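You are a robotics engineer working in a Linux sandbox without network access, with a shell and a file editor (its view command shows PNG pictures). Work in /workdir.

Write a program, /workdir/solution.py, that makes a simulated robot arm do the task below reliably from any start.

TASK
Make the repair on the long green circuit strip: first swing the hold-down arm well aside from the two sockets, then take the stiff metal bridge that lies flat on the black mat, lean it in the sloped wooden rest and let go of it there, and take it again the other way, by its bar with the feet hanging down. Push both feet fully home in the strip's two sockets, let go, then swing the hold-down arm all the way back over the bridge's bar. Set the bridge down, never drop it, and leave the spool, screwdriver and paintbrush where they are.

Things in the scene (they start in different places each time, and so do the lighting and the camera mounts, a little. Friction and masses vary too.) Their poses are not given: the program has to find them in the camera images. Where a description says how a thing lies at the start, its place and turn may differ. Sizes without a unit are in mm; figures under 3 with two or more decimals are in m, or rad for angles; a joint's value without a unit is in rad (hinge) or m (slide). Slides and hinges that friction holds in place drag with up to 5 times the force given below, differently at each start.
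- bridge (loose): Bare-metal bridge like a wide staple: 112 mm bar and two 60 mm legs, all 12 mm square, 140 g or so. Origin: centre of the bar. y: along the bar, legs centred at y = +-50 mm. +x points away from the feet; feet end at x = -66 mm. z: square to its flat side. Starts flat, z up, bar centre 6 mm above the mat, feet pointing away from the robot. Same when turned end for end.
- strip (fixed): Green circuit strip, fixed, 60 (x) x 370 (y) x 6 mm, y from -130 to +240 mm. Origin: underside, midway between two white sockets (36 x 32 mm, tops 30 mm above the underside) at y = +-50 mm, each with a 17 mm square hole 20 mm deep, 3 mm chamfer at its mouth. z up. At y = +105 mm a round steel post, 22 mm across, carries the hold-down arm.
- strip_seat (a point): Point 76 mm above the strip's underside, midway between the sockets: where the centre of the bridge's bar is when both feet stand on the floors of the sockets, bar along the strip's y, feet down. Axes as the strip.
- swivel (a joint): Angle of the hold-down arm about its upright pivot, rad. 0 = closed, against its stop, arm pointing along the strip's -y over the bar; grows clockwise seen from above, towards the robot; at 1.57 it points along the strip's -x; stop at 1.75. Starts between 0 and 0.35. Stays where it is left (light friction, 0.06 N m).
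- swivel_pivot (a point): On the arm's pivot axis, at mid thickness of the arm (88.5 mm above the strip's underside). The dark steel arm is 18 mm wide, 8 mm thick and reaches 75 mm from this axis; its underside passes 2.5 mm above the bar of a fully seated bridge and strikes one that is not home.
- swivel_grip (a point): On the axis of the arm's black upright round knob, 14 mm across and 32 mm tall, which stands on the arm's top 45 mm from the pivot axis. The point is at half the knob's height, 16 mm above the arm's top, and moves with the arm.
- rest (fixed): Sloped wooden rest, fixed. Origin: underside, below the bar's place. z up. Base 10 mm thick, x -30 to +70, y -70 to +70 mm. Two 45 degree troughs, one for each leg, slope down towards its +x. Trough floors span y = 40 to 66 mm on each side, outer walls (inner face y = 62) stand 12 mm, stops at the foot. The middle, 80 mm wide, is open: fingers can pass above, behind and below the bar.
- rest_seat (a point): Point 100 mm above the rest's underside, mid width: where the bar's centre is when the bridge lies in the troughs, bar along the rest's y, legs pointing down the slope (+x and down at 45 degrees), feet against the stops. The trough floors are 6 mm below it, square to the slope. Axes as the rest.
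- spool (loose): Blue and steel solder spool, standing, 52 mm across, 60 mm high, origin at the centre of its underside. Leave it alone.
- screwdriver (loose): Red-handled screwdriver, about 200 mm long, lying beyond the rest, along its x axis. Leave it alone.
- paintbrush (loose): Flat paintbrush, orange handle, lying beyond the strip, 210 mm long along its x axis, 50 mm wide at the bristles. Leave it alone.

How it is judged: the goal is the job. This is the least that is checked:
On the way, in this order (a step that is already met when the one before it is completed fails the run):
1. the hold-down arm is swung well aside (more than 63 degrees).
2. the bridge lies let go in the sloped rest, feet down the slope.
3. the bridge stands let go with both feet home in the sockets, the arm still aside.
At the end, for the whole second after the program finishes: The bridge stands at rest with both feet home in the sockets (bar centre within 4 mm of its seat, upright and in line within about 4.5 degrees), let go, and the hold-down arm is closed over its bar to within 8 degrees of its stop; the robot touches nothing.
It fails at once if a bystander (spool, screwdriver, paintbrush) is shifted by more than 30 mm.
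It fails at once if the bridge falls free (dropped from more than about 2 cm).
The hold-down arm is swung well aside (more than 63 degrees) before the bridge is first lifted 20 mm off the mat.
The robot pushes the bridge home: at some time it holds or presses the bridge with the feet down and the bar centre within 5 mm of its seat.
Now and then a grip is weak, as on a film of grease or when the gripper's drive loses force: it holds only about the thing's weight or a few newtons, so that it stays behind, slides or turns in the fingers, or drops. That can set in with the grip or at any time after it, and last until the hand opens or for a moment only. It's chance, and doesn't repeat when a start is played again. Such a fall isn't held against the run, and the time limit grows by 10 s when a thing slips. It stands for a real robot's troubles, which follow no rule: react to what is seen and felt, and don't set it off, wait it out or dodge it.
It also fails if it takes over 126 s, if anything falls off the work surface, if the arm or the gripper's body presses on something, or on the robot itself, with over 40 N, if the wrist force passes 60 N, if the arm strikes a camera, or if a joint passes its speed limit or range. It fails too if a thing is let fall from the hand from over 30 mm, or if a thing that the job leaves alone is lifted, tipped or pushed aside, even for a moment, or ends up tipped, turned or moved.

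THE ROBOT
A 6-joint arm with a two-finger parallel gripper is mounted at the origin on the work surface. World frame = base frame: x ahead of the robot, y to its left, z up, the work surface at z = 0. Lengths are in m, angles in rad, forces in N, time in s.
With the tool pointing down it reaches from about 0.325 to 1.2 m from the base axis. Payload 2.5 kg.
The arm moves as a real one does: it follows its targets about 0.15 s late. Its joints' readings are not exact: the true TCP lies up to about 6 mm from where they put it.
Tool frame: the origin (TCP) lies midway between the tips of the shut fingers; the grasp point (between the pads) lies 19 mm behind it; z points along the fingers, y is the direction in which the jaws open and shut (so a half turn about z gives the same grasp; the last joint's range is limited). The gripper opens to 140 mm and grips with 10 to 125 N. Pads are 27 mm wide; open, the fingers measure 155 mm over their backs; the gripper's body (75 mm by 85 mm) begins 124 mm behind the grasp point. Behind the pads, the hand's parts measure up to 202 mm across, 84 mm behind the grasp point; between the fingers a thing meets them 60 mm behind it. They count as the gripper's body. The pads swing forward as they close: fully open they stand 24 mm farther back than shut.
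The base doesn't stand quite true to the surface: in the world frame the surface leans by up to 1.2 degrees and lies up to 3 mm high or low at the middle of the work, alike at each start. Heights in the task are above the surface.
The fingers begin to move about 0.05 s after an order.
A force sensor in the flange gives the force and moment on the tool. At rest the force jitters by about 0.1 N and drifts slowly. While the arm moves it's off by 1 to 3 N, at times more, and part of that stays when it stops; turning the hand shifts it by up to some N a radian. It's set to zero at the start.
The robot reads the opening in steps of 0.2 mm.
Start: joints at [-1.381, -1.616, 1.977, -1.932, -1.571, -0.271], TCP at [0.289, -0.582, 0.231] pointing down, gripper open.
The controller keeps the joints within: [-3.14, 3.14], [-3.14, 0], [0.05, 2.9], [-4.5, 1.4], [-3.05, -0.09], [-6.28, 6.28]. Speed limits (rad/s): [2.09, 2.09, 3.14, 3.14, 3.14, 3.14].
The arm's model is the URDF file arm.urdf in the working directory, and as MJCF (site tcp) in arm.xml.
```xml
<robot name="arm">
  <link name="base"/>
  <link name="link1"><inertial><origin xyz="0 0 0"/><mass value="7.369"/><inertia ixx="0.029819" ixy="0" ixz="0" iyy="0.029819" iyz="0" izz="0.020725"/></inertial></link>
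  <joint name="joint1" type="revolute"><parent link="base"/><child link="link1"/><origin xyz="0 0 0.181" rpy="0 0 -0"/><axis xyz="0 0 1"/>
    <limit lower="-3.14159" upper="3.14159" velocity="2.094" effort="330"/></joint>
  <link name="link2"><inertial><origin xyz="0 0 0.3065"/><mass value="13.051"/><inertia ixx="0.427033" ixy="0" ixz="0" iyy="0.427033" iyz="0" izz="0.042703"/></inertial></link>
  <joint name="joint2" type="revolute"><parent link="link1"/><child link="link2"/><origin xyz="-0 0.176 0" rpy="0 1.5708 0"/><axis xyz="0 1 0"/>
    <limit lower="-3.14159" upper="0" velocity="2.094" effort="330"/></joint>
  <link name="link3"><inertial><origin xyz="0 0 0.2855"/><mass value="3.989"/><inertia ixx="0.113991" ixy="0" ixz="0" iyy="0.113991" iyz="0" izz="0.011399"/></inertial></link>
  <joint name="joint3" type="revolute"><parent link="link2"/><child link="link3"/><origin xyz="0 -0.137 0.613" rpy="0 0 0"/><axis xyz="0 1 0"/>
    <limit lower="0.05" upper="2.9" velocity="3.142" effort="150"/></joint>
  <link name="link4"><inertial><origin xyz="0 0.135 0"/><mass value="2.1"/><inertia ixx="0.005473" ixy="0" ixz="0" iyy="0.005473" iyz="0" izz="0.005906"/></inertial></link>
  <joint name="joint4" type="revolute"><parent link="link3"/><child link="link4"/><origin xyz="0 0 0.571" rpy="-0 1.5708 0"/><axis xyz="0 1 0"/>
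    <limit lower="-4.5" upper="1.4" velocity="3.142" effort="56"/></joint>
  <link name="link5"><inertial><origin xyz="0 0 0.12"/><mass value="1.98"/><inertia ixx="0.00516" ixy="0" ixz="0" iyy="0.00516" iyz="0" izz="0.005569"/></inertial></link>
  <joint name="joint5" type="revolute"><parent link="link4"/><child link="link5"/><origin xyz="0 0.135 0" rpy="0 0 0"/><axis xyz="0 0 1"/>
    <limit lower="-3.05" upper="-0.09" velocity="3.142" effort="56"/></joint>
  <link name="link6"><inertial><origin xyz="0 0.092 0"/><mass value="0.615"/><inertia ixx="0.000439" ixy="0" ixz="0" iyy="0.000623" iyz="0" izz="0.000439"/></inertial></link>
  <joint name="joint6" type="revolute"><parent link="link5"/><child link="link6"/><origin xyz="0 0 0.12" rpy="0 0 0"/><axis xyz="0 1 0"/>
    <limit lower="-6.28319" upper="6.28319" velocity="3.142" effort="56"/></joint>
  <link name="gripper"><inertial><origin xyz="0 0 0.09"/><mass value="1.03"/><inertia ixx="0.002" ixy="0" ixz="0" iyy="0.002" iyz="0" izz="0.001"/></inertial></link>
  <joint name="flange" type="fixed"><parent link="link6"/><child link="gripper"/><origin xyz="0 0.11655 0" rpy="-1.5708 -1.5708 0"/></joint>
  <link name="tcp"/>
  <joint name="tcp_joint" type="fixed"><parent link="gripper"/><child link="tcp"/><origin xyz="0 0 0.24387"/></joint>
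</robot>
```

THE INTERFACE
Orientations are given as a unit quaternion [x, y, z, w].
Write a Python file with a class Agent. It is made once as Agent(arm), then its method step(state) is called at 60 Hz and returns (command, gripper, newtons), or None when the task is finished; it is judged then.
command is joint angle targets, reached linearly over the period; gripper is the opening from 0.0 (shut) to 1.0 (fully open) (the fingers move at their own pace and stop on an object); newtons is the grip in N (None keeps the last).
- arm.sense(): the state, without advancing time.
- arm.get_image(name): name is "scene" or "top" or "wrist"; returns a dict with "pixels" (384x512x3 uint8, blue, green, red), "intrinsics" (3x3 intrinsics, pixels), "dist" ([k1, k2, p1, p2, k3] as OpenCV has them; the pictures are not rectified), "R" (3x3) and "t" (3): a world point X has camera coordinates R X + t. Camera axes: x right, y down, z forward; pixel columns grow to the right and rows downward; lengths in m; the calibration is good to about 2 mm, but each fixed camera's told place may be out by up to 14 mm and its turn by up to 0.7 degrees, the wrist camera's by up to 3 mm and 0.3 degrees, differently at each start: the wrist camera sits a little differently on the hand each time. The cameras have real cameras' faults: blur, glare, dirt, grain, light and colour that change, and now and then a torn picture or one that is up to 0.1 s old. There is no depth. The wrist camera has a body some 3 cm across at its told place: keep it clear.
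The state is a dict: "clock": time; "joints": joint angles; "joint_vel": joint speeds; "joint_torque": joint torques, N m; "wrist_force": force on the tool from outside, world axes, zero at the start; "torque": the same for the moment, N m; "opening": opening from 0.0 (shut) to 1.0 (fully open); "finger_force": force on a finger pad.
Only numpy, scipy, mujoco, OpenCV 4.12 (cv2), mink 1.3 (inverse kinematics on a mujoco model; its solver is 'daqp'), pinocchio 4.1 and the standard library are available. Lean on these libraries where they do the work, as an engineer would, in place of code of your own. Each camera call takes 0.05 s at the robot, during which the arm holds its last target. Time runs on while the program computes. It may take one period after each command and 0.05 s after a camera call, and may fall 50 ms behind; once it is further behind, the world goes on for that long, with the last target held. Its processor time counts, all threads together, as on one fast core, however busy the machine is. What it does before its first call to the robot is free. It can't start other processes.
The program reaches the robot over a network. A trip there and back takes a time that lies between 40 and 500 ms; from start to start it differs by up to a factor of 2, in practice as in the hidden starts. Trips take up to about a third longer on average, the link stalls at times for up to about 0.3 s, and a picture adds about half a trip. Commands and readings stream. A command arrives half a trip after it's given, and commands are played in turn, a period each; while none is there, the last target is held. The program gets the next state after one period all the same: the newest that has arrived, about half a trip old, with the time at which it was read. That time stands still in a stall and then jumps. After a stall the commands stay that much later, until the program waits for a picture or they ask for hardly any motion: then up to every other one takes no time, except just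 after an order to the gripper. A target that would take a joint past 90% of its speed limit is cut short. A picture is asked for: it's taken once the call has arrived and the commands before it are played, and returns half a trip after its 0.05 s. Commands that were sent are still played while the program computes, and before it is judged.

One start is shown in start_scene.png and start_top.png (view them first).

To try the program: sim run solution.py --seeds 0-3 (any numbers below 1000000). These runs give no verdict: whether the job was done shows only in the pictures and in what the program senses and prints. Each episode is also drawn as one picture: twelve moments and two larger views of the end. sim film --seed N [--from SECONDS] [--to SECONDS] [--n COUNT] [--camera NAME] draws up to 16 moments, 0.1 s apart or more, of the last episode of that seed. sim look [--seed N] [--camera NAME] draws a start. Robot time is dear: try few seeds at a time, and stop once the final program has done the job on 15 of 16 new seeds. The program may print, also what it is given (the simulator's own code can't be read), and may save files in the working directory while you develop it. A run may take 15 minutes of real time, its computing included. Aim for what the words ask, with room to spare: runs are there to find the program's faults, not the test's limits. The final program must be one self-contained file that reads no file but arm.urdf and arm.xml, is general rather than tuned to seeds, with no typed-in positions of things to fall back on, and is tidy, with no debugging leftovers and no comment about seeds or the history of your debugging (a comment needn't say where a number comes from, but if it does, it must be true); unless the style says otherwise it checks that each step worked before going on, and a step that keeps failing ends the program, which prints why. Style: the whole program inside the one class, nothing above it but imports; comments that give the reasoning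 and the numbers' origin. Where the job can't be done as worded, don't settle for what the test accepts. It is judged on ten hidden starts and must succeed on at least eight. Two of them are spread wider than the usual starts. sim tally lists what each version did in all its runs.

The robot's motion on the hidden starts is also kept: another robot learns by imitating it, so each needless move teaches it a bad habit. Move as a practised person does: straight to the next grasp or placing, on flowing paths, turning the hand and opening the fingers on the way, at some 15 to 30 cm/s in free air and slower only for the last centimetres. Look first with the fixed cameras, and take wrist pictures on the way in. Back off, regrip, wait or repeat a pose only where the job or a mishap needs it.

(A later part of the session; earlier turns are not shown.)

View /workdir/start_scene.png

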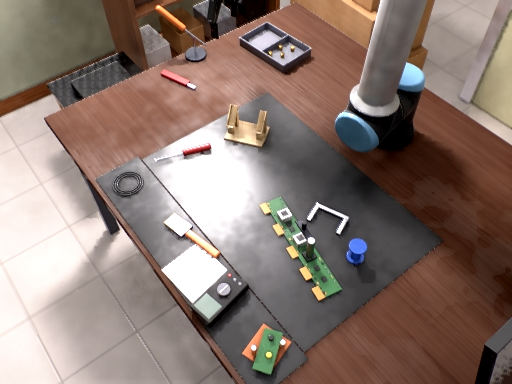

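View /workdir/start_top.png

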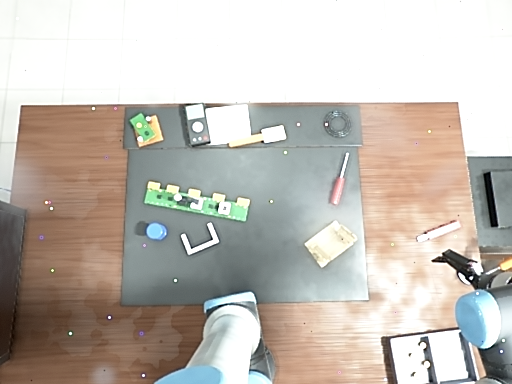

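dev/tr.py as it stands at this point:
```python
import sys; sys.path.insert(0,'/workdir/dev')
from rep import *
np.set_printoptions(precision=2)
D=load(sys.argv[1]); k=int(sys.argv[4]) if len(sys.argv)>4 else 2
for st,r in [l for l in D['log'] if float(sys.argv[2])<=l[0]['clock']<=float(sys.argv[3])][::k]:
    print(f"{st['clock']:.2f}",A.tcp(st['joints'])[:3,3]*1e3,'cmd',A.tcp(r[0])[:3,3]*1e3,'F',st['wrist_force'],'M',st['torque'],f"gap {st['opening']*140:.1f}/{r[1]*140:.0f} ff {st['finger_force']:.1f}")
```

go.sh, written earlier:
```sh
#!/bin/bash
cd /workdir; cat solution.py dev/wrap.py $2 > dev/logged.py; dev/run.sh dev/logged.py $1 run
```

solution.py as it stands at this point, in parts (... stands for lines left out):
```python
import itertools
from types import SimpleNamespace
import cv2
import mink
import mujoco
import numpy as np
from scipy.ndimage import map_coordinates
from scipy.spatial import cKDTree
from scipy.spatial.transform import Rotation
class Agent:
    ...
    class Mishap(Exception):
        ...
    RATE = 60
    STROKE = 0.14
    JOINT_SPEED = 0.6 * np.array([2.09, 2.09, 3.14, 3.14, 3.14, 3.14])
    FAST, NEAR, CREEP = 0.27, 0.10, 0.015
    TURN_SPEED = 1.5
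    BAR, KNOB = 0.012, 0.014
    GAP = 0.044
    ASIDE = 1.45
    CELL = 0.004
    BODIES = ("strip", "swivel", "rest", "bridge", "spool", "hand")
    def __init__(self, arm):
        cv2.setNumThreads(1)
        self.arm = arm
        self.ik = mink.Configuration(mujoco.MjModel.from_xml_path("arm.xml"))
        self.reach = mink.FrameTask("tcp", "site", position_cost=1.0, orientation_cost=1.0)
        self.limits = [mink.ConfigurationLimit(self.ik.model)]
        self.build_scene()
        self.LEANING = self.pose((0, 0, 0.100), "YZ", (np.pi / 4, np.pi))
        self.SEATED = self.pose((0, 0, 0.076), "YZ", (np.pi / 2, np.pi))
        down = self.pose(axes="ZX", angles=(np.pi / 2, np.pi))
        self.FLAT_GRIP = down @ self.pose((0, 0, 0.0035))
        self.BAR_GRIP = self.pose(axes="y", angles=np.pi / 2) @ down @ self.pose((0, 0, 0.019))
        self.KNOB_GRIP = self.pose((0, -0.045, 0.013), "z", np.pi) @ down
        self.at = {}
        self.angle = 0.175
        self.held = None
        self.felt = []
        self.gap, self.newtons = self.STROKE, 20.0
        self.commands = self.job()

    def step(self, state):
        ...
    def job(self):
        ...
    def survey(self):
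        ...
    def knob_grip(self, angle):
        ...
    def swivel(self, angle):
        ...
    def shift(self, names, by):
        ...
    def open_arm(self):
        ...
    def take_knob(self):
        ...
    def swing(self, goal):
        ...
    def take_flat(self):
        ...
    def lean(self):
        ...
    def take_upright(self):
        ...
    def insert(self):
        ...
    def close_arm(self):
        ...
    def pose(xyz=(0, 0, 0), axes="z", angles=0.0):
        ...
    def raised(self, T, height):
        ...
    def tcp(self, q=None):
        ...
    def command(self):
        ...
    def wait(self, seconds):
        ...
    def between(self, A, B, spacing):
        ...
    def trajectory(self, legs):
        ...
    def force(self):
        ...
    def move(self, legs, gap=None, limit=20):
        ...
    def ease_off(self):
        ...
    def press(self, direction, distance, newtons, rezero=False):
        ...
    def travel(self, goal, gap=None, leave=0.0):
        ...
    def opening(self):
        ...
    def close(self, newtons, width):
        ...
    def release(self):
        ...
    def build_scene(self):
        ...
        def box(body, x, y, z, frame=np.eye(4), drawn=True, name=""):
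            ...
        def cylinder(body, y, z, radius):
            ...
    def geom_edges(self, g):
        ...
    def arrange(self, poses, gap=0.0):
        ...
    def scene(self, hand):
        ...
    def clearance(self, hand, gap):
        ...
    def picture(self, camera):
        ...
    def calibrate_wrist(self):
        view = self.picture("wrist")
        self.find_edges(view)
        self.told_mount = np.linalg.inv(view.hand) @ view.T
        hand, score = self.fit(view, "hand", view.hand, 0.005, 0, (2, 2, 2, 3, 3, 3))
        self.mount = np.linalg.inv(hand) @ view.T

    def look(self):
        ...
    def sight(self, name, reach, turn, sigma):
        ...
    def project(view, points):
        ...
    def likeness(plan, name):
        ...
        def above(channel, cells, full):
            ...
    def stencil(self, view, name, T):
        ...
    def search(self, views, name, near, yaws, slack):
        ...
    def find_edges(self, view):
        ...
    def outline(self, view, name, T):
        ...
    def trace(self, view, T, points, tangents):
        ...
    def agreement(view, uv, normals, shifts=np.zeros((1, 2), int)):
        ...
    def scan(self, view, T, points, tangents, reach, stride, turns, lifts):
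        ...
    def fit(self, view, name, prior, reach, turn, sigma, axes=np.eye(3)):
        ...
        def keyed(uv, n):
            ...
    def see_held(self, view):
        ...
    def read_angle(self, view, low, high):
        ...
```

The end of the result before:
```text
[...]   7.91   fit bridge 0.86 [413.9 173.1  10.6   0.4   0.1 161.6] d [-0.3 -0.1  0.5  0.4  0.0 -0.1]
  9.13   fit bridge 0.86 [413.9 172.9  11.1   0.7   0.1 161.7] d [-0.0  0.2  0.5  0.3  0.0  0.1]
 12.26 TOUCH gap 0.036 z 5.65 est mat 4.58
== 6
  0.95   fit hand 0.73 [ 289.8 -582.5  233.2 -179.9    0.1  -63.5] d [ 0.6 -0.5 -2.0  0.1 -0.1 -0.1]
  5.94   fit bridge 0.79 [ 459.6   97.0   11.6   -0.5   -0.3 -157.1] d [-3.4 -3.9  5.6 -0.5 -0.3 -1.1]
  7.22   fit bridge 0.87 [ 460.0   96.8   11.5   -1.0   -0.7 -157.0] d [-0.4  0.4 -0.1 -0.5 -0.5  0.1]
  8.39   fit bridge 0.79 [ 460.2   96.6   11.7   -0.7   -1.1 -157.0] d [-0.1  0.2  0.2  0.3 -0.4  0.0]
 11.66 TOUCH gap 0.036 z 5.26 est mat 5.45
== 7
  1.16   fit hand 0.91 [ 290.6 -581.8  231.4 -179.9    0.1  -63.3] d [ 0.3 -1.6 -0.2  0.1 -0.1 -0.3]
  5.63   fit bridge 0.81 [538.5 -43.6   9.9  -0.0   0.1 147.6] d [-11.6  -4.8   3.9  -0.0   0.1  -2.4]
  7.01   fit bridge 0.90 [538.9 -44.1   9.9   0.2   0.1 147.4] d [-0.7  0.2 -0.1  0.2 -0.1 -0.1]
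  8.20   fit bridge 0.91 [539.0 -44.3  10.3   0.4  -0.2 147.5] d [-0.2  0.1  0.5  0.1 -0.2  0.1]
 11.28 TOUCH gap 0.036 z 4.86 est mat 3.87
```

```bash
cd /workdir; python dev/tr.py 3 10.6 12 2; python dev/tr.py 1 11.0 12 2 | tail -8
```

```text
10.60 [484.3  -67.86   8.87] cmd [484.31 -67.87   6.85] F [ 0.1  -0.42  0.04] M [-0.01 -0.02 -0.01] gap 35.9/36 ff 0.0
10.63 [484.3  -67.87   8.74] cmd [484.31 -67.87   6.72] F [-0.18 -0.37 -0.06] M [-0.03 -0.02  0.  ] gap 35.9/36 ff 0.0
10.67 [484.31 -67.86   8.58] cmd [484.31 -67.87   6.56] F [ 0.26 -0.94 -0.08] M [-0.01 -0.02  0.  ] gap 35.9/36 ff 0.0
10.70 [484.31 -67.87   8.38] cmd [484.31 -67.87   6.36] F [ 0.36 -0.81  0.02] M [-0.01 -0.02 -0.01] gap 35.9/36 ff 0.0
10.72 [484.31 -67.87   8.23] cmd [484.31 -67.87   6.21] F [ 0.53 -0.75 -0.59] M [-0.02 -0.02 -0.  ] gap 35.9/36 ff 0.0
10.76 [484.3  -67.87   8.02] cmd [484.31 -67.87   6.  ] F [ 0.18 -0.63 -0.36] M [-0.02 -0.02  0.  ] gap 35.9/36 ff 0.0
10.79 [484.29 -67.86   7.83] cmd [484.31 -67.87   5.82] F [ 0.06 -0.43 -0.24] M [-0.02 -0.02  0.  ] gap 35.9/36 ff 0.0
10.82 [484.31 -67.87   7.67] cmd [484.31 -67.87   5.65] F [ 0.09 -0.74  0.11] M [-0.01 -0.02  0.  ] gap 35.9/36 ff 0.0
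10.87 [484.29 -67.86   7.48] cmd [484.31 -67.87   5.46] F [ 0.25 -0.8  -0.38] M [-0.01 -0.02  0.01] gap 35.9/36 ff 0.0
10.90 [484.29 -67.86   7.36] cmd [484.31 -67.87   5.34] F [ 0.23 -0.95 -0.2 ] M [-0.01 -0.02  0.  ] gap 35.9/36 ff 0.0
10.93 [484.29 -67.85   7.25] cmd [484.31 -67.87   5.23] F [ 0.36 -0.65  0.15] M [-0.02 -0.02  0.  ] gap 35.9/36 ff 0.0
10.97 [484.31 -67.87   7.16] cmd [484.31 -67.87   5.14] F [ 0.26 -0.54  0.08] M [-0.02 -0.01  0.  ] gap 35.9/36 ff 0.0
10.98 [484.3  -67.87   7.1 ] cmd [484.31 -67.87   5.08] F [ 0.42 -0.65  0.13] M [-0.02 -0.02  0.  ] gap 35.9/36 ff 0.0
10.98 [484.3  -67.87   7.1 ] cmd [484.31 -67.87   5.08] F [ 0.42 -0.65  0.13] M [-0.02 -0.02  0.  ] gap 35.9/36 ff 0.0
11.01 [484.3  -67.86   7.01] cmd [484.31 -67.87   4.99] F [ 0.56 -0.37 -0.02] M [-0.02 -0.02  0.  ] gap 35.9/36 ff 0.0
11.04 [484.31 -67.87   6.9 ] cmd [484.31 -67.87   4.88] F [ 0.21 -0.74  0.16] M [-0.02 -0.02  0.01] gap 35.9/36 ff 0.0
11.08 [484.31 -67.87   6.72] cmd [484.31 -67.87   4.7 ] F [ 0.64 -0.45 -0.24] M [-0.01 -0.03 -0.  ] gap 35.9/36 ff 0.0
11.08 [484.31 -67.87   6.72] cmd [484.31 -67.87   4.7 ] F [ 0.64 -0.45 -0.24] M [-0.01 -0.03 -0.  ] gap 35.9/36 ff 0.0
11.18 [484.32 -67.87   6.24] cmd [484.31 -67.87   4.44] F [ 0.58 -0.24  0.09] M [-0.02 -0.02  0.01] gap 35.9/36 ff 0.0
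11.23 [484.32 -67.87   5.98] cmd [484.31 -67.87   4.17] F [ 0.18 -1.08  0.09] M [-0.01 -0.02  0.01] gap 35.9/36 ff 0.0
11.26 [484.3  -67.86   5.84] cmd [484.31 -67.87   3.9 ] F [ 0.34 -0.77 -0.11] M [-0.01 -0.02  0.  ] gap 35.9/36 ff 0.0
11.29 [484.31 -67.87   5.69] cmd [484.31 -67.87   3.67] F [-0.17 -0.4   1.28] M [0.01 0.09 0.  ] gap 35.9/36 ff 0.8
11.32 [484.34 -67.89   5.59] cmd [484.31 -67.87   3.94] F [-2.18  0.88  7.46] M [ 0.54  1.02 -0.05] gap 35.9/36 ff 4.0
11.37 [484.42 -67.91   5.55] cmd [484.33 -67.88   4.6 ] F [-4.36  2.7  13.34] M [ 1.01  1.94 -0.09] gap 35.9/36 ff 6.6
11.40 [484.45 -67.93   5.53] cmd [484.34 -67.89   5.26] F [-5.44  3.3  16.02] M [ 1.26  2.47 -0.11] gap 35.9/36 ff 8.1
11.43 [484.47 -67.94   5.51] cmd [484.34 -67.89   5.59] F [-6.6   3.69 17.88] M [ 1.44  2.82 -0.13] gap 35.9/36 ff 9.1
11.46 [484.49 -67.94   5.49] cmd [484.37 -67.9    5.58] F [-7.58  4.14 20.84] M [ 1.68  3.3  -0.13] gap 36.2/35 ff 10.5
11.49 [484.52 -67.95   5.46] cmd [484.42 -67.92   5.54] F [-9.22  5.04 25.09] M [ 1.99  3.93 -0.16] gap 36.2/35 ff 12.5
11.13 [472.45  77.69   5.77] cmd [472.46  77.69   3.76] F [-3.14 -0.94  0.48] M [-0.01 -0.01 -0.04] gap 35.9/36 ff 0.0
11.17 [472.46  77.69   5.61] cmd [472.46  77.69   3.6 ] F [-2.79 -1.38  0.37] M [-0.01 -0.01 -0.04] gap 35.9/36 ff 0.0
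11.20 [472.49  77.68   5.45] cmd [472.45  77.69   3.44] F [-2.99 -1.16  0.37] M [-0.01 -0.01 -0.04] gap 35.9/36 ff 0.0
11.23 [472.47  77.69   5.26] cmd [472.45  77.69   3.25] F [-3.31 -1.36  0.4 ] M [-0.01 -0.   -0.04] gap 35.9/36 ff 0.0
11.25 [472.47  77.69   5.17] cmd [472.45  77.69   3.16] F [-3.51 -1.09  2.04] M [ 0.    0.13 -0.04] gap 35.9/36 ff 1.0
11.28 [472.55  77.66   5.06] cmd [472.47  77.69   3.41] F [-8.48 -0.33 14.52] M [ 0.31  2.22 -0.07] gap 35.9/36 ff 7.1
11.33 [472.66  77.64   4.97] cmd [472.5   77.68   4.07] F [-15.91   1.06  29.72] M [ 0.72  5.07 -0.08] gap 36.2/36 ff 14.6
11.36 [472.71  77.63   4.94] cmd [472.53  77.67   4.73] F [-18.66   1.44  36.22] M [ 0.89  6.25 -0.08] gap 36.2/36 ff 17.8
```

```bash
cd /workdir; python - <<'E'
s=open('solution.py').read()
s=s.replace("self.mount = np.linalg.inv(hand) @ view.T","self.mount = self.pose((0, 0, -0.0019)) @ np.linalg.inv(hand) @ view.T")
s=s.replace("down @ self.pose((0, 0, 0.0035))","down @ self.pose((0, 0, 0.002))")
open('solution.py','w').write(s)
E
dev/go.sh 1-3; for s in 1 2 3; do echo == $s; python dev/rep.py $s | grep -E "fit|angle|->|MISH"; cp a.png a$s.png; cp b.png b$s.png; done
```

```text
seed 1: ran (19.89 s, 1.51 s of it while the program computed)
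  peaks (forces smoothed over 0.04 s; joint_speed as a share of its limit): {'wrist_N': 47.07, 'joint_speed': 0.6}
  printed:
    FILE r_1799214134483881084.pkl
    Giving up: the hand ran into something
seed 2: ran (39.86 s, 1.81 s of it while the program computed)
  peaks (forces smoothed over 0.04 s; joint_speed as a share of its limit): {'wrist_N': 23.71, 'joint_speed': 0.6}
  printed:
    FILE r_1799214134559910150.pkl
    Giving up: the hand ran into something
seed 3: ran (39.18 s, 1.88 s of it while the program computed)
  peaks (forces smoothed over 0.04 s; joint_speed as a share of its limit): {'wrist_N': 27.16, 'joint_speed': 0.6}
  printed:
    FILE r_1799214134537504281.pkl
    Giving up: the hand ran into something
seed 1 drawn, picture: /workdir/pics/film_46_1.png
seed 2 drawn, picture: /workdir/pics/film_46_2.png
seed 3 drawn, picture: /workdir/pics/film_46_3.png
3 run
== 1
  0.88   fit hand 0.55 [ 291.6 -580.2  231.4 -179.9   -0.0  -63.5] d [-0.6 -3.2 -0.2  0.1  0.0 -0.1]
  6.33   fit strip 0.78 [601.5 177.1   5.5   0.5   0.2  10.3] d [  2.3 -15.7   5.5   0.5   0.2  -1.7]
  6.33   angle 0.095
 11.42   fit bridge 0.75 [472.5  77.3  13.2  -0.1   0.2 172.8] d [ 1.3 -2.1  1.7 -0.1  0.2 -1.2]
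 15.39   fit rest 0.87 [ 494.2 -273.5    7.4    0.2   -1.9   51.2] d [-4.7  1.8  0.2  0.2 -1.9 -2.8]
 15.39   fit bridge 0.82 [ 497.6 -269.6  147.3   -0.2  -44.6 -125.9] d [ 0.6 -0.6  0.3 -0.0  0.3  0.2]
 16.61   -> press -0.0036275241644845024
 16.98   MISHAP in move the hand ran into something
 16.98   MISHAP in take_upright the hand ran into something
== 2
  1.19   fit hand 0.88 [ 288.6 -581.0  231.7  179.8    0.0  -63.8] d [-1.3 -0.2 -0.5 -0.2 -0.0  0.2]
  6.62   fit strip 0.80 [647.0  88.7   3.6  -0.2   0.1  -9.4] d [  2.9 -13.0   3.6  -0.2   0.1  -1.4]
  6.62   angle 0.14
 11.93   fit bridge 0.87 [470.3  33.2  11.6  -0.3   0.1 157.8] d [ 1.9  2.5  2.0 -0.3  0.1  1.8]
 16.02   fit rest 0.94 [ 615.3 -222.4    5.6    0.6    0.5   82.5] d [ 0.1  3.0  0.0  0.6  0.5 -1.5]
 16.02   fit bridge 0.90 [ 617.4 -222.2  144.1   -0.4  -45.0  -96.3] d [-0.2 -0.3 -0.7 -0.4 -0.2  0.0]
 18.54   -> press 0.0035960518035733635
 21.11   fit rest 0.76 [ 614.1 -224.7    6.7    0.7    0.2   82.4] d [-2.5  0.9  1.1  0.1 -0.3 -0.0]
 21.11   fit bridge 0.47 [ 618.0 -224.6  105.4   -0.2  -45.2  -97.0] d [-1.1  2.6 -0.7  0.7  0.0 -0.1]
 24.97   fit strip 0.79 [646.2  89.4   8.2  -0.4   0.3  -9.5] d [-0.9  0.5  4.6 -0.3  0.2 -0.1]
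 24.97   fit bridge 0.85 [ 602.9   76.8  125.2 -121.9  -89.6  -67.3] d [ 0.6 -1.3  0.1 -0.1 -0.3  0.5]
 28.58   -> press 0.005920386224275792
 30.63   fit bridge 0.70 [647.1  91.3  85.4  93.0 -89.0  77.6] d [ 1.2 -1.4  0.3  0.0  0.2 -0.6]
 30.63   angle 1.385
 35.84   -> press 0.002939247292090955
 36.34   MISHAP in move the hand ran into something
 36.34   MISHAP in close_arm the hand ran into something
== 3
  1.26   fit hand 0.91 [ 290.2 -582.6  233.4 -180.0    0.0  -63.6] d [ 0.9 -0.9 -2.2  0.0 -0.0 -0.0]
  6.38   fit strip 0.72 [689.9 -30.7   8.0   0.3   0.7   1.9] d [ 0.1  3.3  8.0  0.3  0.7 -2.1]
  6.38   angle 0.125
 11.82   fit bridge 0.88 [ 484.3  -67.9   11.4   -0.1   -0.2 -173.4] d [-0.6 -2.7 -2.6 -0.1 -0.2  0.6]
 15.84   fit rest 0.95 [ 474.7 -350.2    8.7    0.5    0.6   66.0] d [-1.7  3.2  3.3  0.5  0.6  0.0]
 15.84   fit bridge 0.84 [ 479.3 -348.3  145.6   -0.9  -45.3 -114.2] d [-0.0  0.8  1.4 -0.9 -0.5  0.0]
 18.22   -> press 0.0034479447713099964
 20.72   fit rest 0.77 [ 472.1 -352.9    9.3    0.8    0.3   66.1] d [-3.6  1.3  0.5  0.3 -0.4  0.1]
 20.72   fit bridge 0.76 [ 474.6 -353.3  108.3   -0.8  -44.8 -113.1] d [-0.8  1.1 -0.6  0.3  0.5 -0.0]
 24.56   fit strip 0.85 [689.9 -30.4  14.5   0.1   0.9   1.8] d [-0.1  0.3  6.5 -0.3  0.2 -0.1]
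 24.56   fit bridge 0.87 [ 650.0  -52.8  126.6 -175.4  -89.1   -2.5] d [-2.7 -0.8  0.5 -0.0 -0.3 -0.3]
 30.74   fit bridge 0.76 [688.8 -28.5  89.0  11.9 -89.5 170.0] d [-1.5 -2.1 -2.2  0.1  1.4 -0.2]
 30.74   angle 1.355
 35.29   -> press 0.0025157011183992444
 35.82   MISHAP in move the hand ran into something
 35.82   MISHAP in close_arm the hand ran into something
```

View /workdir/a1.png

View /workdir/a3.png

View /workdir/b2.png

View /workdir/a2.png

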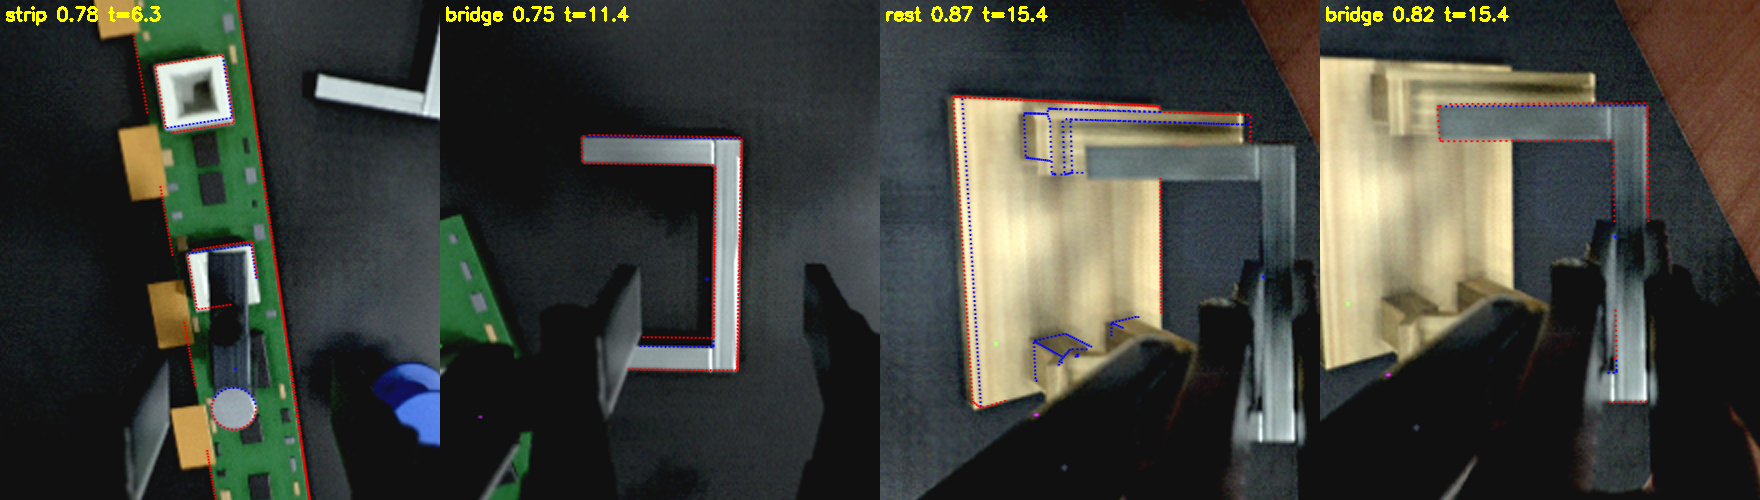

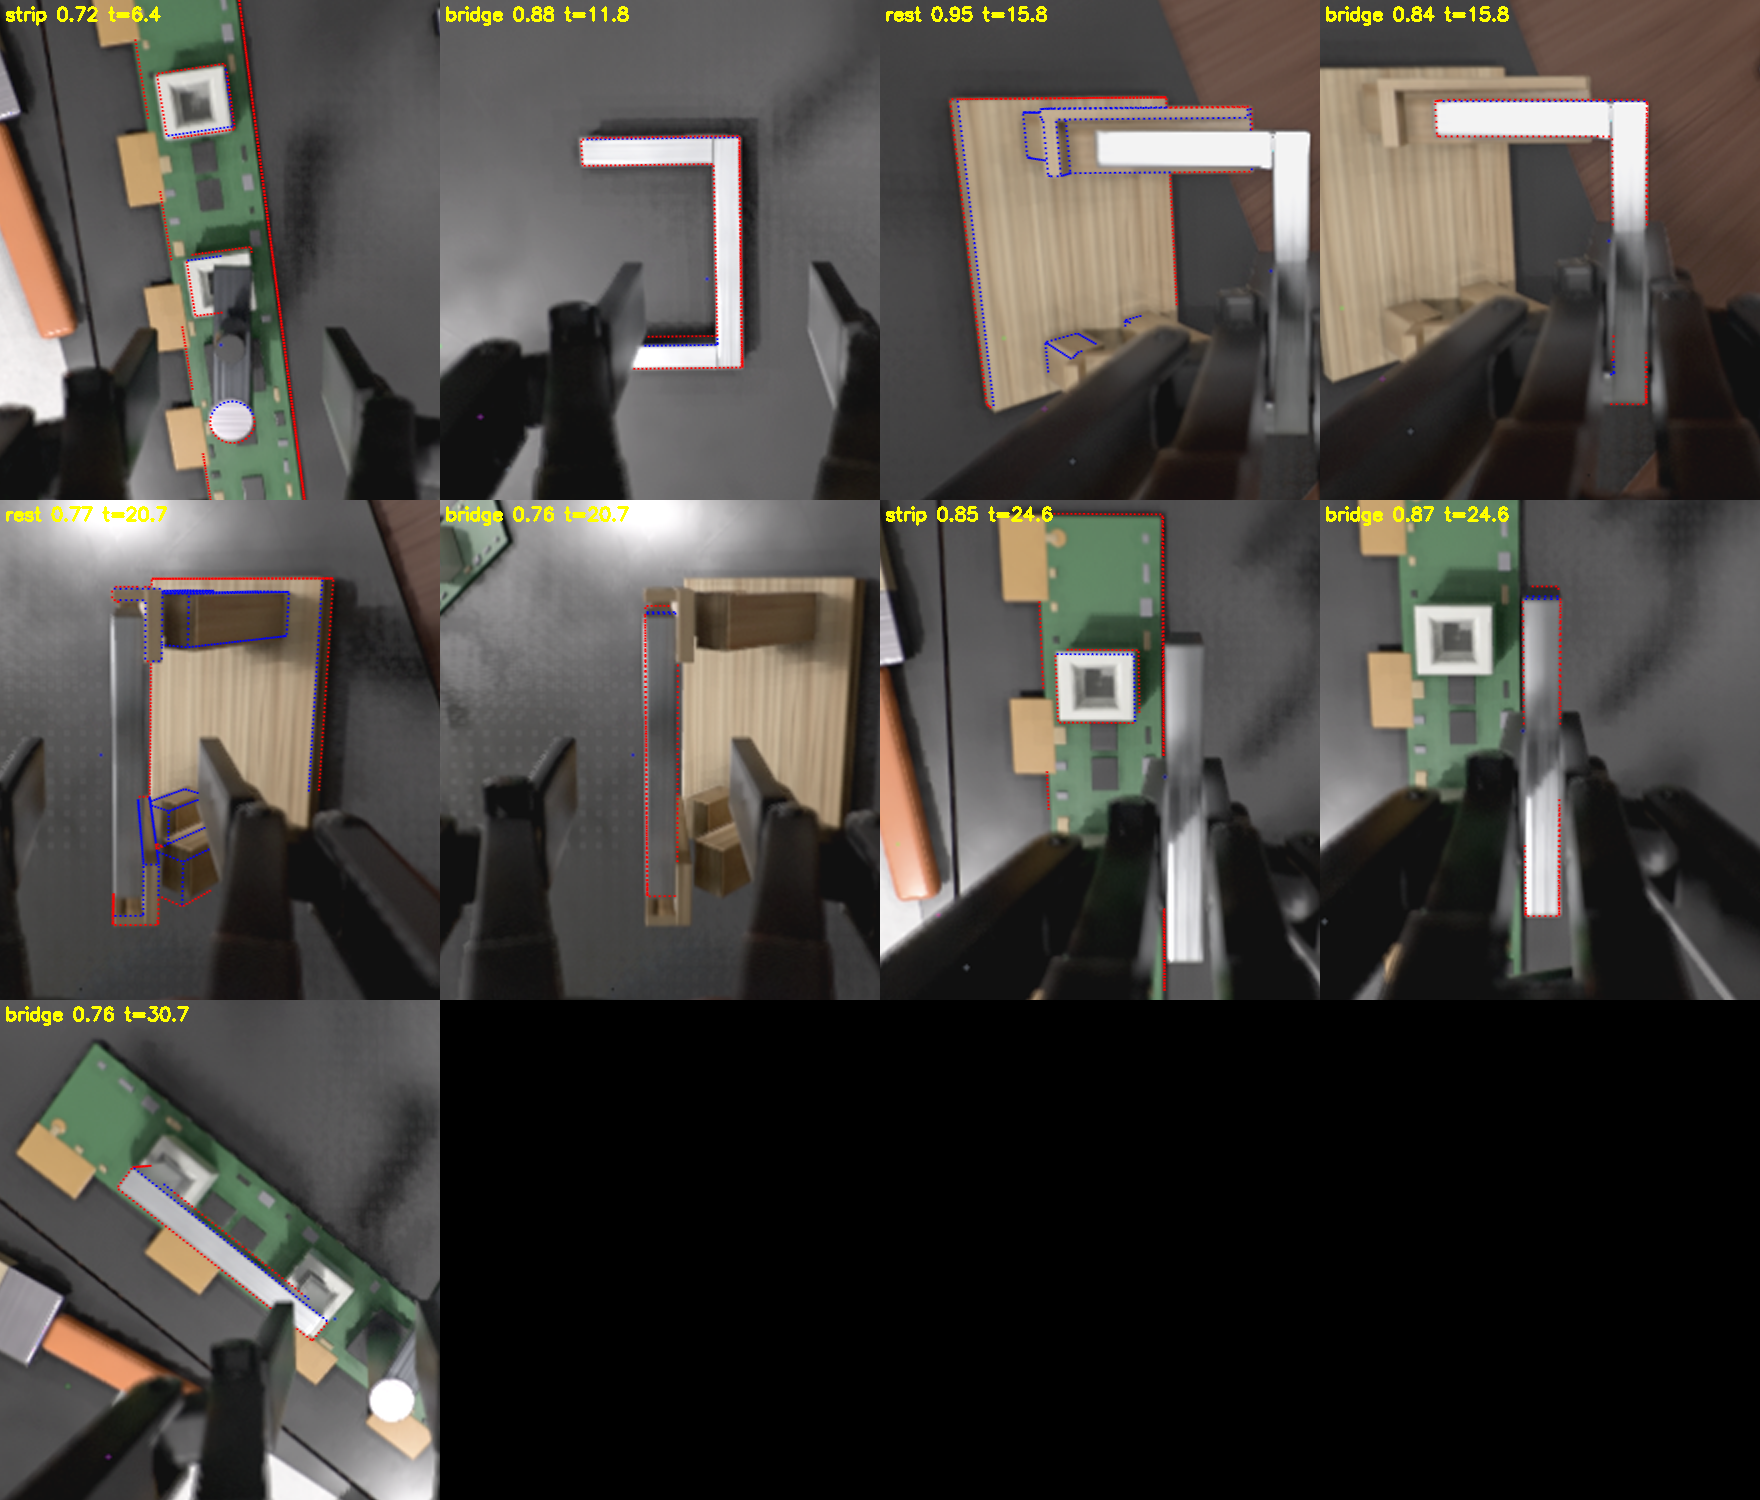

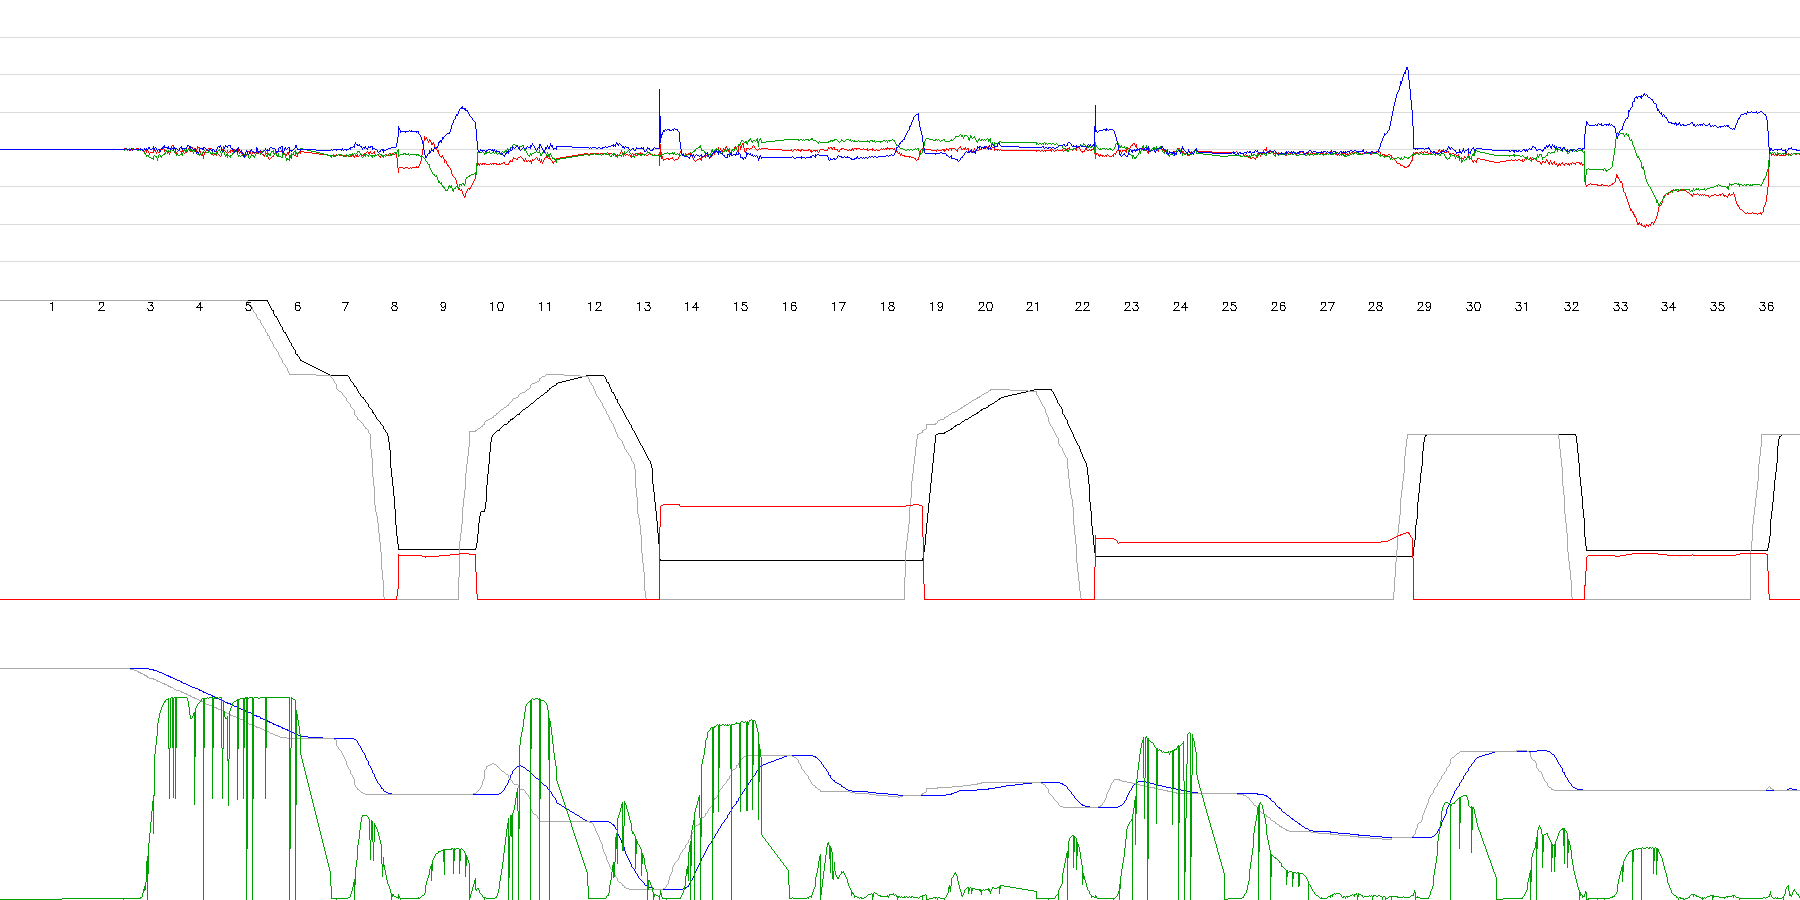

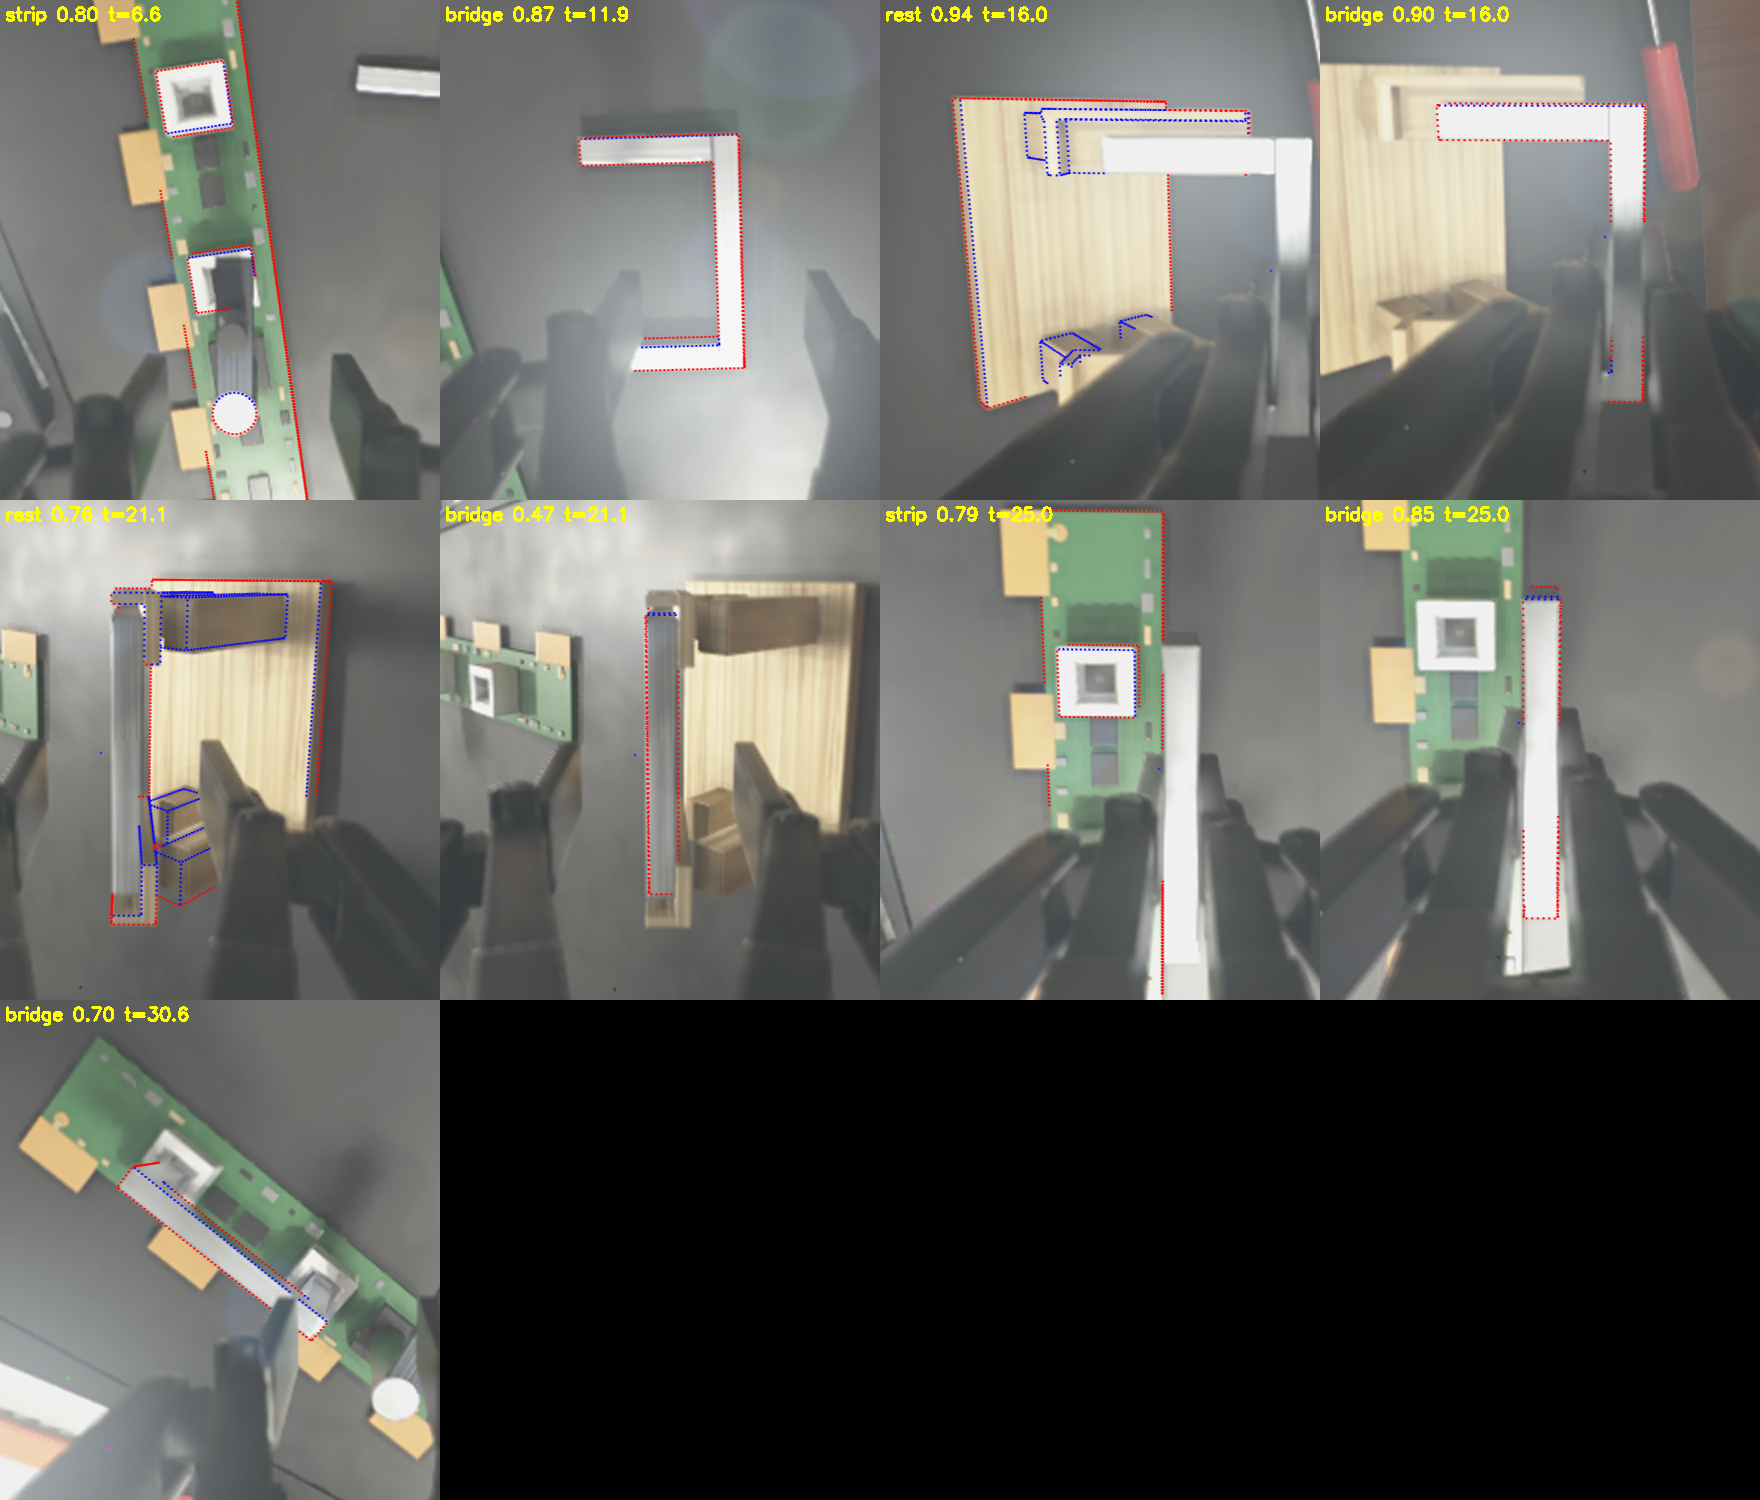

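```bash
cd /workdir; python - <<'E'
import numpy as np
P=np.array([(453.4,47.9,5.69),(472.5,77.7,5.1),(470.3,33.2,5.57),(484.3,-67.9,5.59),(458.9,101,5.25),(413.9,173.1,5.65),(460,96.8,5.26),(538.9,-44.1,4.86)])
A=np.c_[np.ones(8),P[:,0]-470,P[:,1]]; c=np.linalg.lstsq(A,P[:,2]+0.5,rcond=None)[0]; print(c,np.degrees(c[1:]),(A@c-P[:,2]-.5).round(2))
for n,x,y,z in (('rest',615,-222,5.6),('rest',475,-350,8.7),('rest',432,-169,10.4),('strip',647,89,3.6),('strip',690,-31,8),('strip',601,177,5.5),('strip',636,-3,4.1),('strip',627,14,4.5)): print(n,z-.3,round(c@[1,x-470,y],1))
E
python dev/tr.py 3 26.5 29.2 6; python dev/tr.py 2 27.7 28.9 4
```

```text
[ 6.08749774e+00 -1.41513800e-02 -4.40594368e-03] [-0.81081435 -0.25244198] [-0.08  0.11 -0.13  0.09  0.05 -0.03  0.04 -0.05]
rest 5.3 5.0
rest 8.399999999999999 7.6
rest 10.1 7.4
strip 3.3000000000000003 3.2
strip 7.7 3.1
strip 5.2 3.5
strip 3.8 3.8
strip 4.2 3.8
26.50 [690.18 -31.15  77.58] cmd [690.39 -31.21  75.95] F [ 0.41 -0.45 -1.7 ] M [-0.03 -0.03  0.01] gap 11.3/0 ff 15.2
26.60 [690.21 -31.15  77.15] cmd [690.4  -31.21  75.15] F [ 0.56 -0.61 -1.47] M [-0.02 -0.04  0.  ] gap 11.3/0 ff 15.2
26.73 [690.23 -31.16  77.02] cmd [690.4  -31.21  75.02] F [ 0.5  -0.77 -1.74] M [-0.02 -0.03  0.01] gap 11.3/0 ff 15.2
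26.81 [690.25 -31.16  76.91] cmd [690.4  -31.21  74.91] F [ 0.74 -0.69 -1.48] M [-0.03 -0.03  0.  ] gap 11.3/0 ff 15.2
26.92 [690.27 -31.17  76.34] cmd [690.4  -31.21  74.34] F [ 0.66 -0.88 -1.62] M [-0.03 -0.03 -0.  ] gap 11.3/0 ff 15.2
27.02 [690.25 -31.17  75.56] cmd [690.4  -31.21  73.6 ] F [ 0.54 -0.79 -1.95] M [-0.03 -0.03  0.01] gap 11.3/0 ff 15.2
27.12 [690.23 -31.17  75.12] cmd [690.4  -31.21  73.12] F [ 0.52 -0.76 -1.45] M [-0.02 -0.04  0.  ] gap 11.3/0 ff 15.2
27.23 [690.25 -31.16  74.83] cmd [690.4  -31.21  72.83] F [ 0.44 -1.07 -1.51] M [-0.03 -0.03  0.01] gap 11.3/0 ff 15.2
27.33 [690.27 -31.17  74.42] cmd [690.4  -31.21  72.41] F [ 0.37 -0.98 -1.88] M [-0.03 -0.03  0.  ] gap 11.3/0 ff 15.2
27.38 [690.27 -31.17  74.13] cmd [690.4  -31.21  72.13] F [ 0.57 -0.69 -1.52] M [-0.03 -0.03  0.01] gap 11.3/0 ff 15.2
27.52 [690.25 -31.17  73.24] cmd [690.4  -31.21  71.33] F [ 0.09 -0.91 -2.3 ] M [-0.03 -0.03  0.  ] gap 11.3/0 ff 15.2
27.61 [690.25 -31.17  72.9 ] cmd [690.4  -31.21  70.89] F [ 0.6  -0.78 -1.72] M [-0.03 -0.04  0.01] gap 11.3/0 ff 15.2
27.71 [690.26 -31.17  72.56] cmd [690.4  -31.21  70.56] F [ 0.4  -1.21 -1.94] M [-0.03 -0.04  0.01] gap 11.3/0 ff 15.2
27.82 [690.27 -31.18  72.2 ] cmd [690.4  -31.21  70.19] F [ 0.26 -1.12 -1.35] M [-0.03 -0.03  0.01] gap 11.3/0 ff 15.2
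27.92 [690.26 -31.17  71.64] cmd [690.39 -31.21  69.63] F [ 0.46 -1.06 -1.73] M [-0.03 -0.03 -0.  ] gap 11.3/0 ff 15.2
28.02 [690.25 -31.17  71.09] cmd [690.39 -31.21  69.09] F [ 0.05 -1.17 -1.78] M [-0.03 -0.03  0.01] gap 11.3/0 ff 15.2
28.12 [690.25 -31.17  70.65] cmd [690.39 -31.21  68.65] F [ 0.19 -1.32 -1.91] M [-0.03 -0.03  0.  ] gap 11.3/0 ff 15.2
28.23 [690.26 -31.18  70.21] cmd [690.38 -31.21  68.21] F [ 0.3  -1.21 -1.97] M [-0.04 -0.04  0.  ] gap 11.3/0 ff 15.2
28.30 [690.26 -31.17  69.92] cmd [690.38 -31.21  68.15] F [ 0.22 -0.87 -1.72] M [-0.02 -0.03  0.01] gap 11.3/0 ff 15.2
28.42 [690.25 -31.17  69.35] cmd [690.38 -31.21  68.15] F [ 0.65 -0.71 -1.58] M [-0.03 -0.04  0.  ] gap 11.3/0 ff 15.2
28.52 [690.24 -31.16  68.81] cmd [690.38 -31.21  68.15] F [ 0.55 -0.8  -1.71] M [-0.03 -0.05  0.01] gap 11.3/0 ff 15.2
28.62 [690.24 -31.16  68.36] cmd [690.38 -31.21  68.15] F [ 0.84 -0.85 -1.77] M [-0.03 -0.04  0.01] gap 11.3/14 ff 15.2
28.73 [690.23 -31.17  68.1 ] cmd [690.38 -31.21  68.15] F [ 0.78 -0.85 -1.59] M [-0.02 -0.04  0.01] gap 11.3/28 ff 15.2
28.82 [690.23 -31.16  68.03] cmd [690.38 -31.21  68.15] F [ 0.54 -0.31 -1.8 ] M [-0.03 -0.03 -0.  ] gap 11.3/42 ff 15.2
28.91 [690.24 -31.17  68.02] cmd [690.39 -31.21  68.54] F [ 0.62 -0.58 -1.72] M [-0.02 -0.04  0.  ] gap 11.3/44 ff 15.2
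28.98 [690.24 -31.16  68.01] cmd [690.43 -31.22  73.05] F [ 0.42 -0.68 -0.21] M [-0.02 -0.02  0.01] gap 13.3/44 ff 0.0
29.12 [690.37 -31.2   68.14] cmd [690.48 -31.24  84.56] F [ 0.46 -0.68 -0.06] M [-0.02 -0.03  0.  ] gap 31.4/44 ff 0.0
27.70 [646.2   88.34  64.9 ] cmd [646.29  88.33  62.9 ] F [-1.07 -1.44 -0.42] M [ 0.06 -0.    0.01] gap 11.3/0 ff 15.0
27.76 [646.2   88.34  64.54] cmd [646.29  88.33  62.53] F [-0.93 -0.92 -0.47] M [ 0.05 -0.01  0.02] gap 11.3/0 ff 15.0
27.80 [646.2   88.34  64.27] cmd [646.29  88.33  62.26] F [-0.77 -1.26 -0.65] M [ 0.05 -0.01  0.01] gap 11.3/0 ff 15.0
27.90 [646.18  88.34  63.73] cmd [646.29  88.33  61.77] F [-1.01 -1.37 -0.62] M [ 0.05 -0.    0.02] gap 11.3/0 ff 15.0
27.96 [646.18  88.34  63.52] cmd [646.29  88.33  61.51] F [-0.85 -1.02 -0.84] M [ 0.05 -0.01  0.02] gap 11.3/0 ff 15.0
28.03 [646.19  88.35  63.22] cmd [646.29  88.33  61.22] F [-0.77 -1.18 -0.89] M [ 0.06 -0.01  0.02] gap 11.3/0 ff 15.0
28.10 [646.19  88.34  62.95] cmd [646.29  88.33  60.94] F [-0.92 -1.13 -0.41] M [ 0.06 -0.01  0.02] gap 11.3/0 ff 15.0
28.15 [646.19  88.34  62.72] cmd [646.28  88.33  60.72] F [-0.78 -1.03 -0.83] M [ 0.06 -0.01  0.02] gap 11.3/0 ff 15.0
28.23 [646.19  88.34  62.42] cmd [646.28  88.33  60.41] F [-0.62 -1.27  0.13] M [0.04 0.01 0.02] gap 11.3/0 ff 15.0
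28.29 [646.31  88.32  62.19] cmd [646.28  88.33  60.18] F [-1.46 -1.72  2.42] M [0.01 0.09 0.02] gap 11.3/0 ff 15.3
28.33 [646.4   88.31  62.06] cmd [646.28  88.33  60.06] F [-1.65 -1.77  3.71] M [0.   0.14 0.03] gap 11.3/0 ff 15.4
28.36 [646.45  88.29  62.01] cmd [646.28  88.33  60.  ] F [-1.54 -1.87  4.08] M [-0.01  0.16  0.03] gap 11.3/0 ff 15.5
28.48 [646.68  88.23  61.66] cmd [646.41  88.3   60.38] F [-1.6  -2.03  8.03] M [-0.15  0.3   0.02] gap 11.3/0 ff 15.9
28.52 [646.82  88.2   61.62] cmd [646.68  88.23  61.66] F [-2.49 -2.49 10.95] M [-0.2   0.63  0.01] gap 11.3/0 ff 16.2
28.62 [647.1   88.15  61.56] cmd [646.68  88.23  61.66] F [-3.81 -2.05 15.43] M [-0.22  1.19 -0.  ] gap 11.3/19 ff 16.9
28.69 [647.24  88.12  61.51] cmd [646.68  88.23  61.66] F [-4.19 -2.27 17.69] M [-0.24  1.37  0.  ] gap 11.3/28 ff 17.2
28.76 [647.38  88.11  61.47] cmd [646.68  88.23  61.66] F [-4.78 -1.87 20.48] M [-0.26  1.52 -0.01] gap 11.3/37 ff 17.6
28.82 [647.51  88.08  61.44] cmd [646.68  88.23  61.66] F [-4.68 -2.19 20.5 ] M [-0.26  1.53 -0.01] gap 11.3/44 ff 17.8
28.89 [647.43  88.1   61.57] cmd [646.68  88.23  62.05] F [-2.82 -1.61 11.72] M [-0.08  0.89 -0.  ] gap 11.3/44 ff 16.6
```

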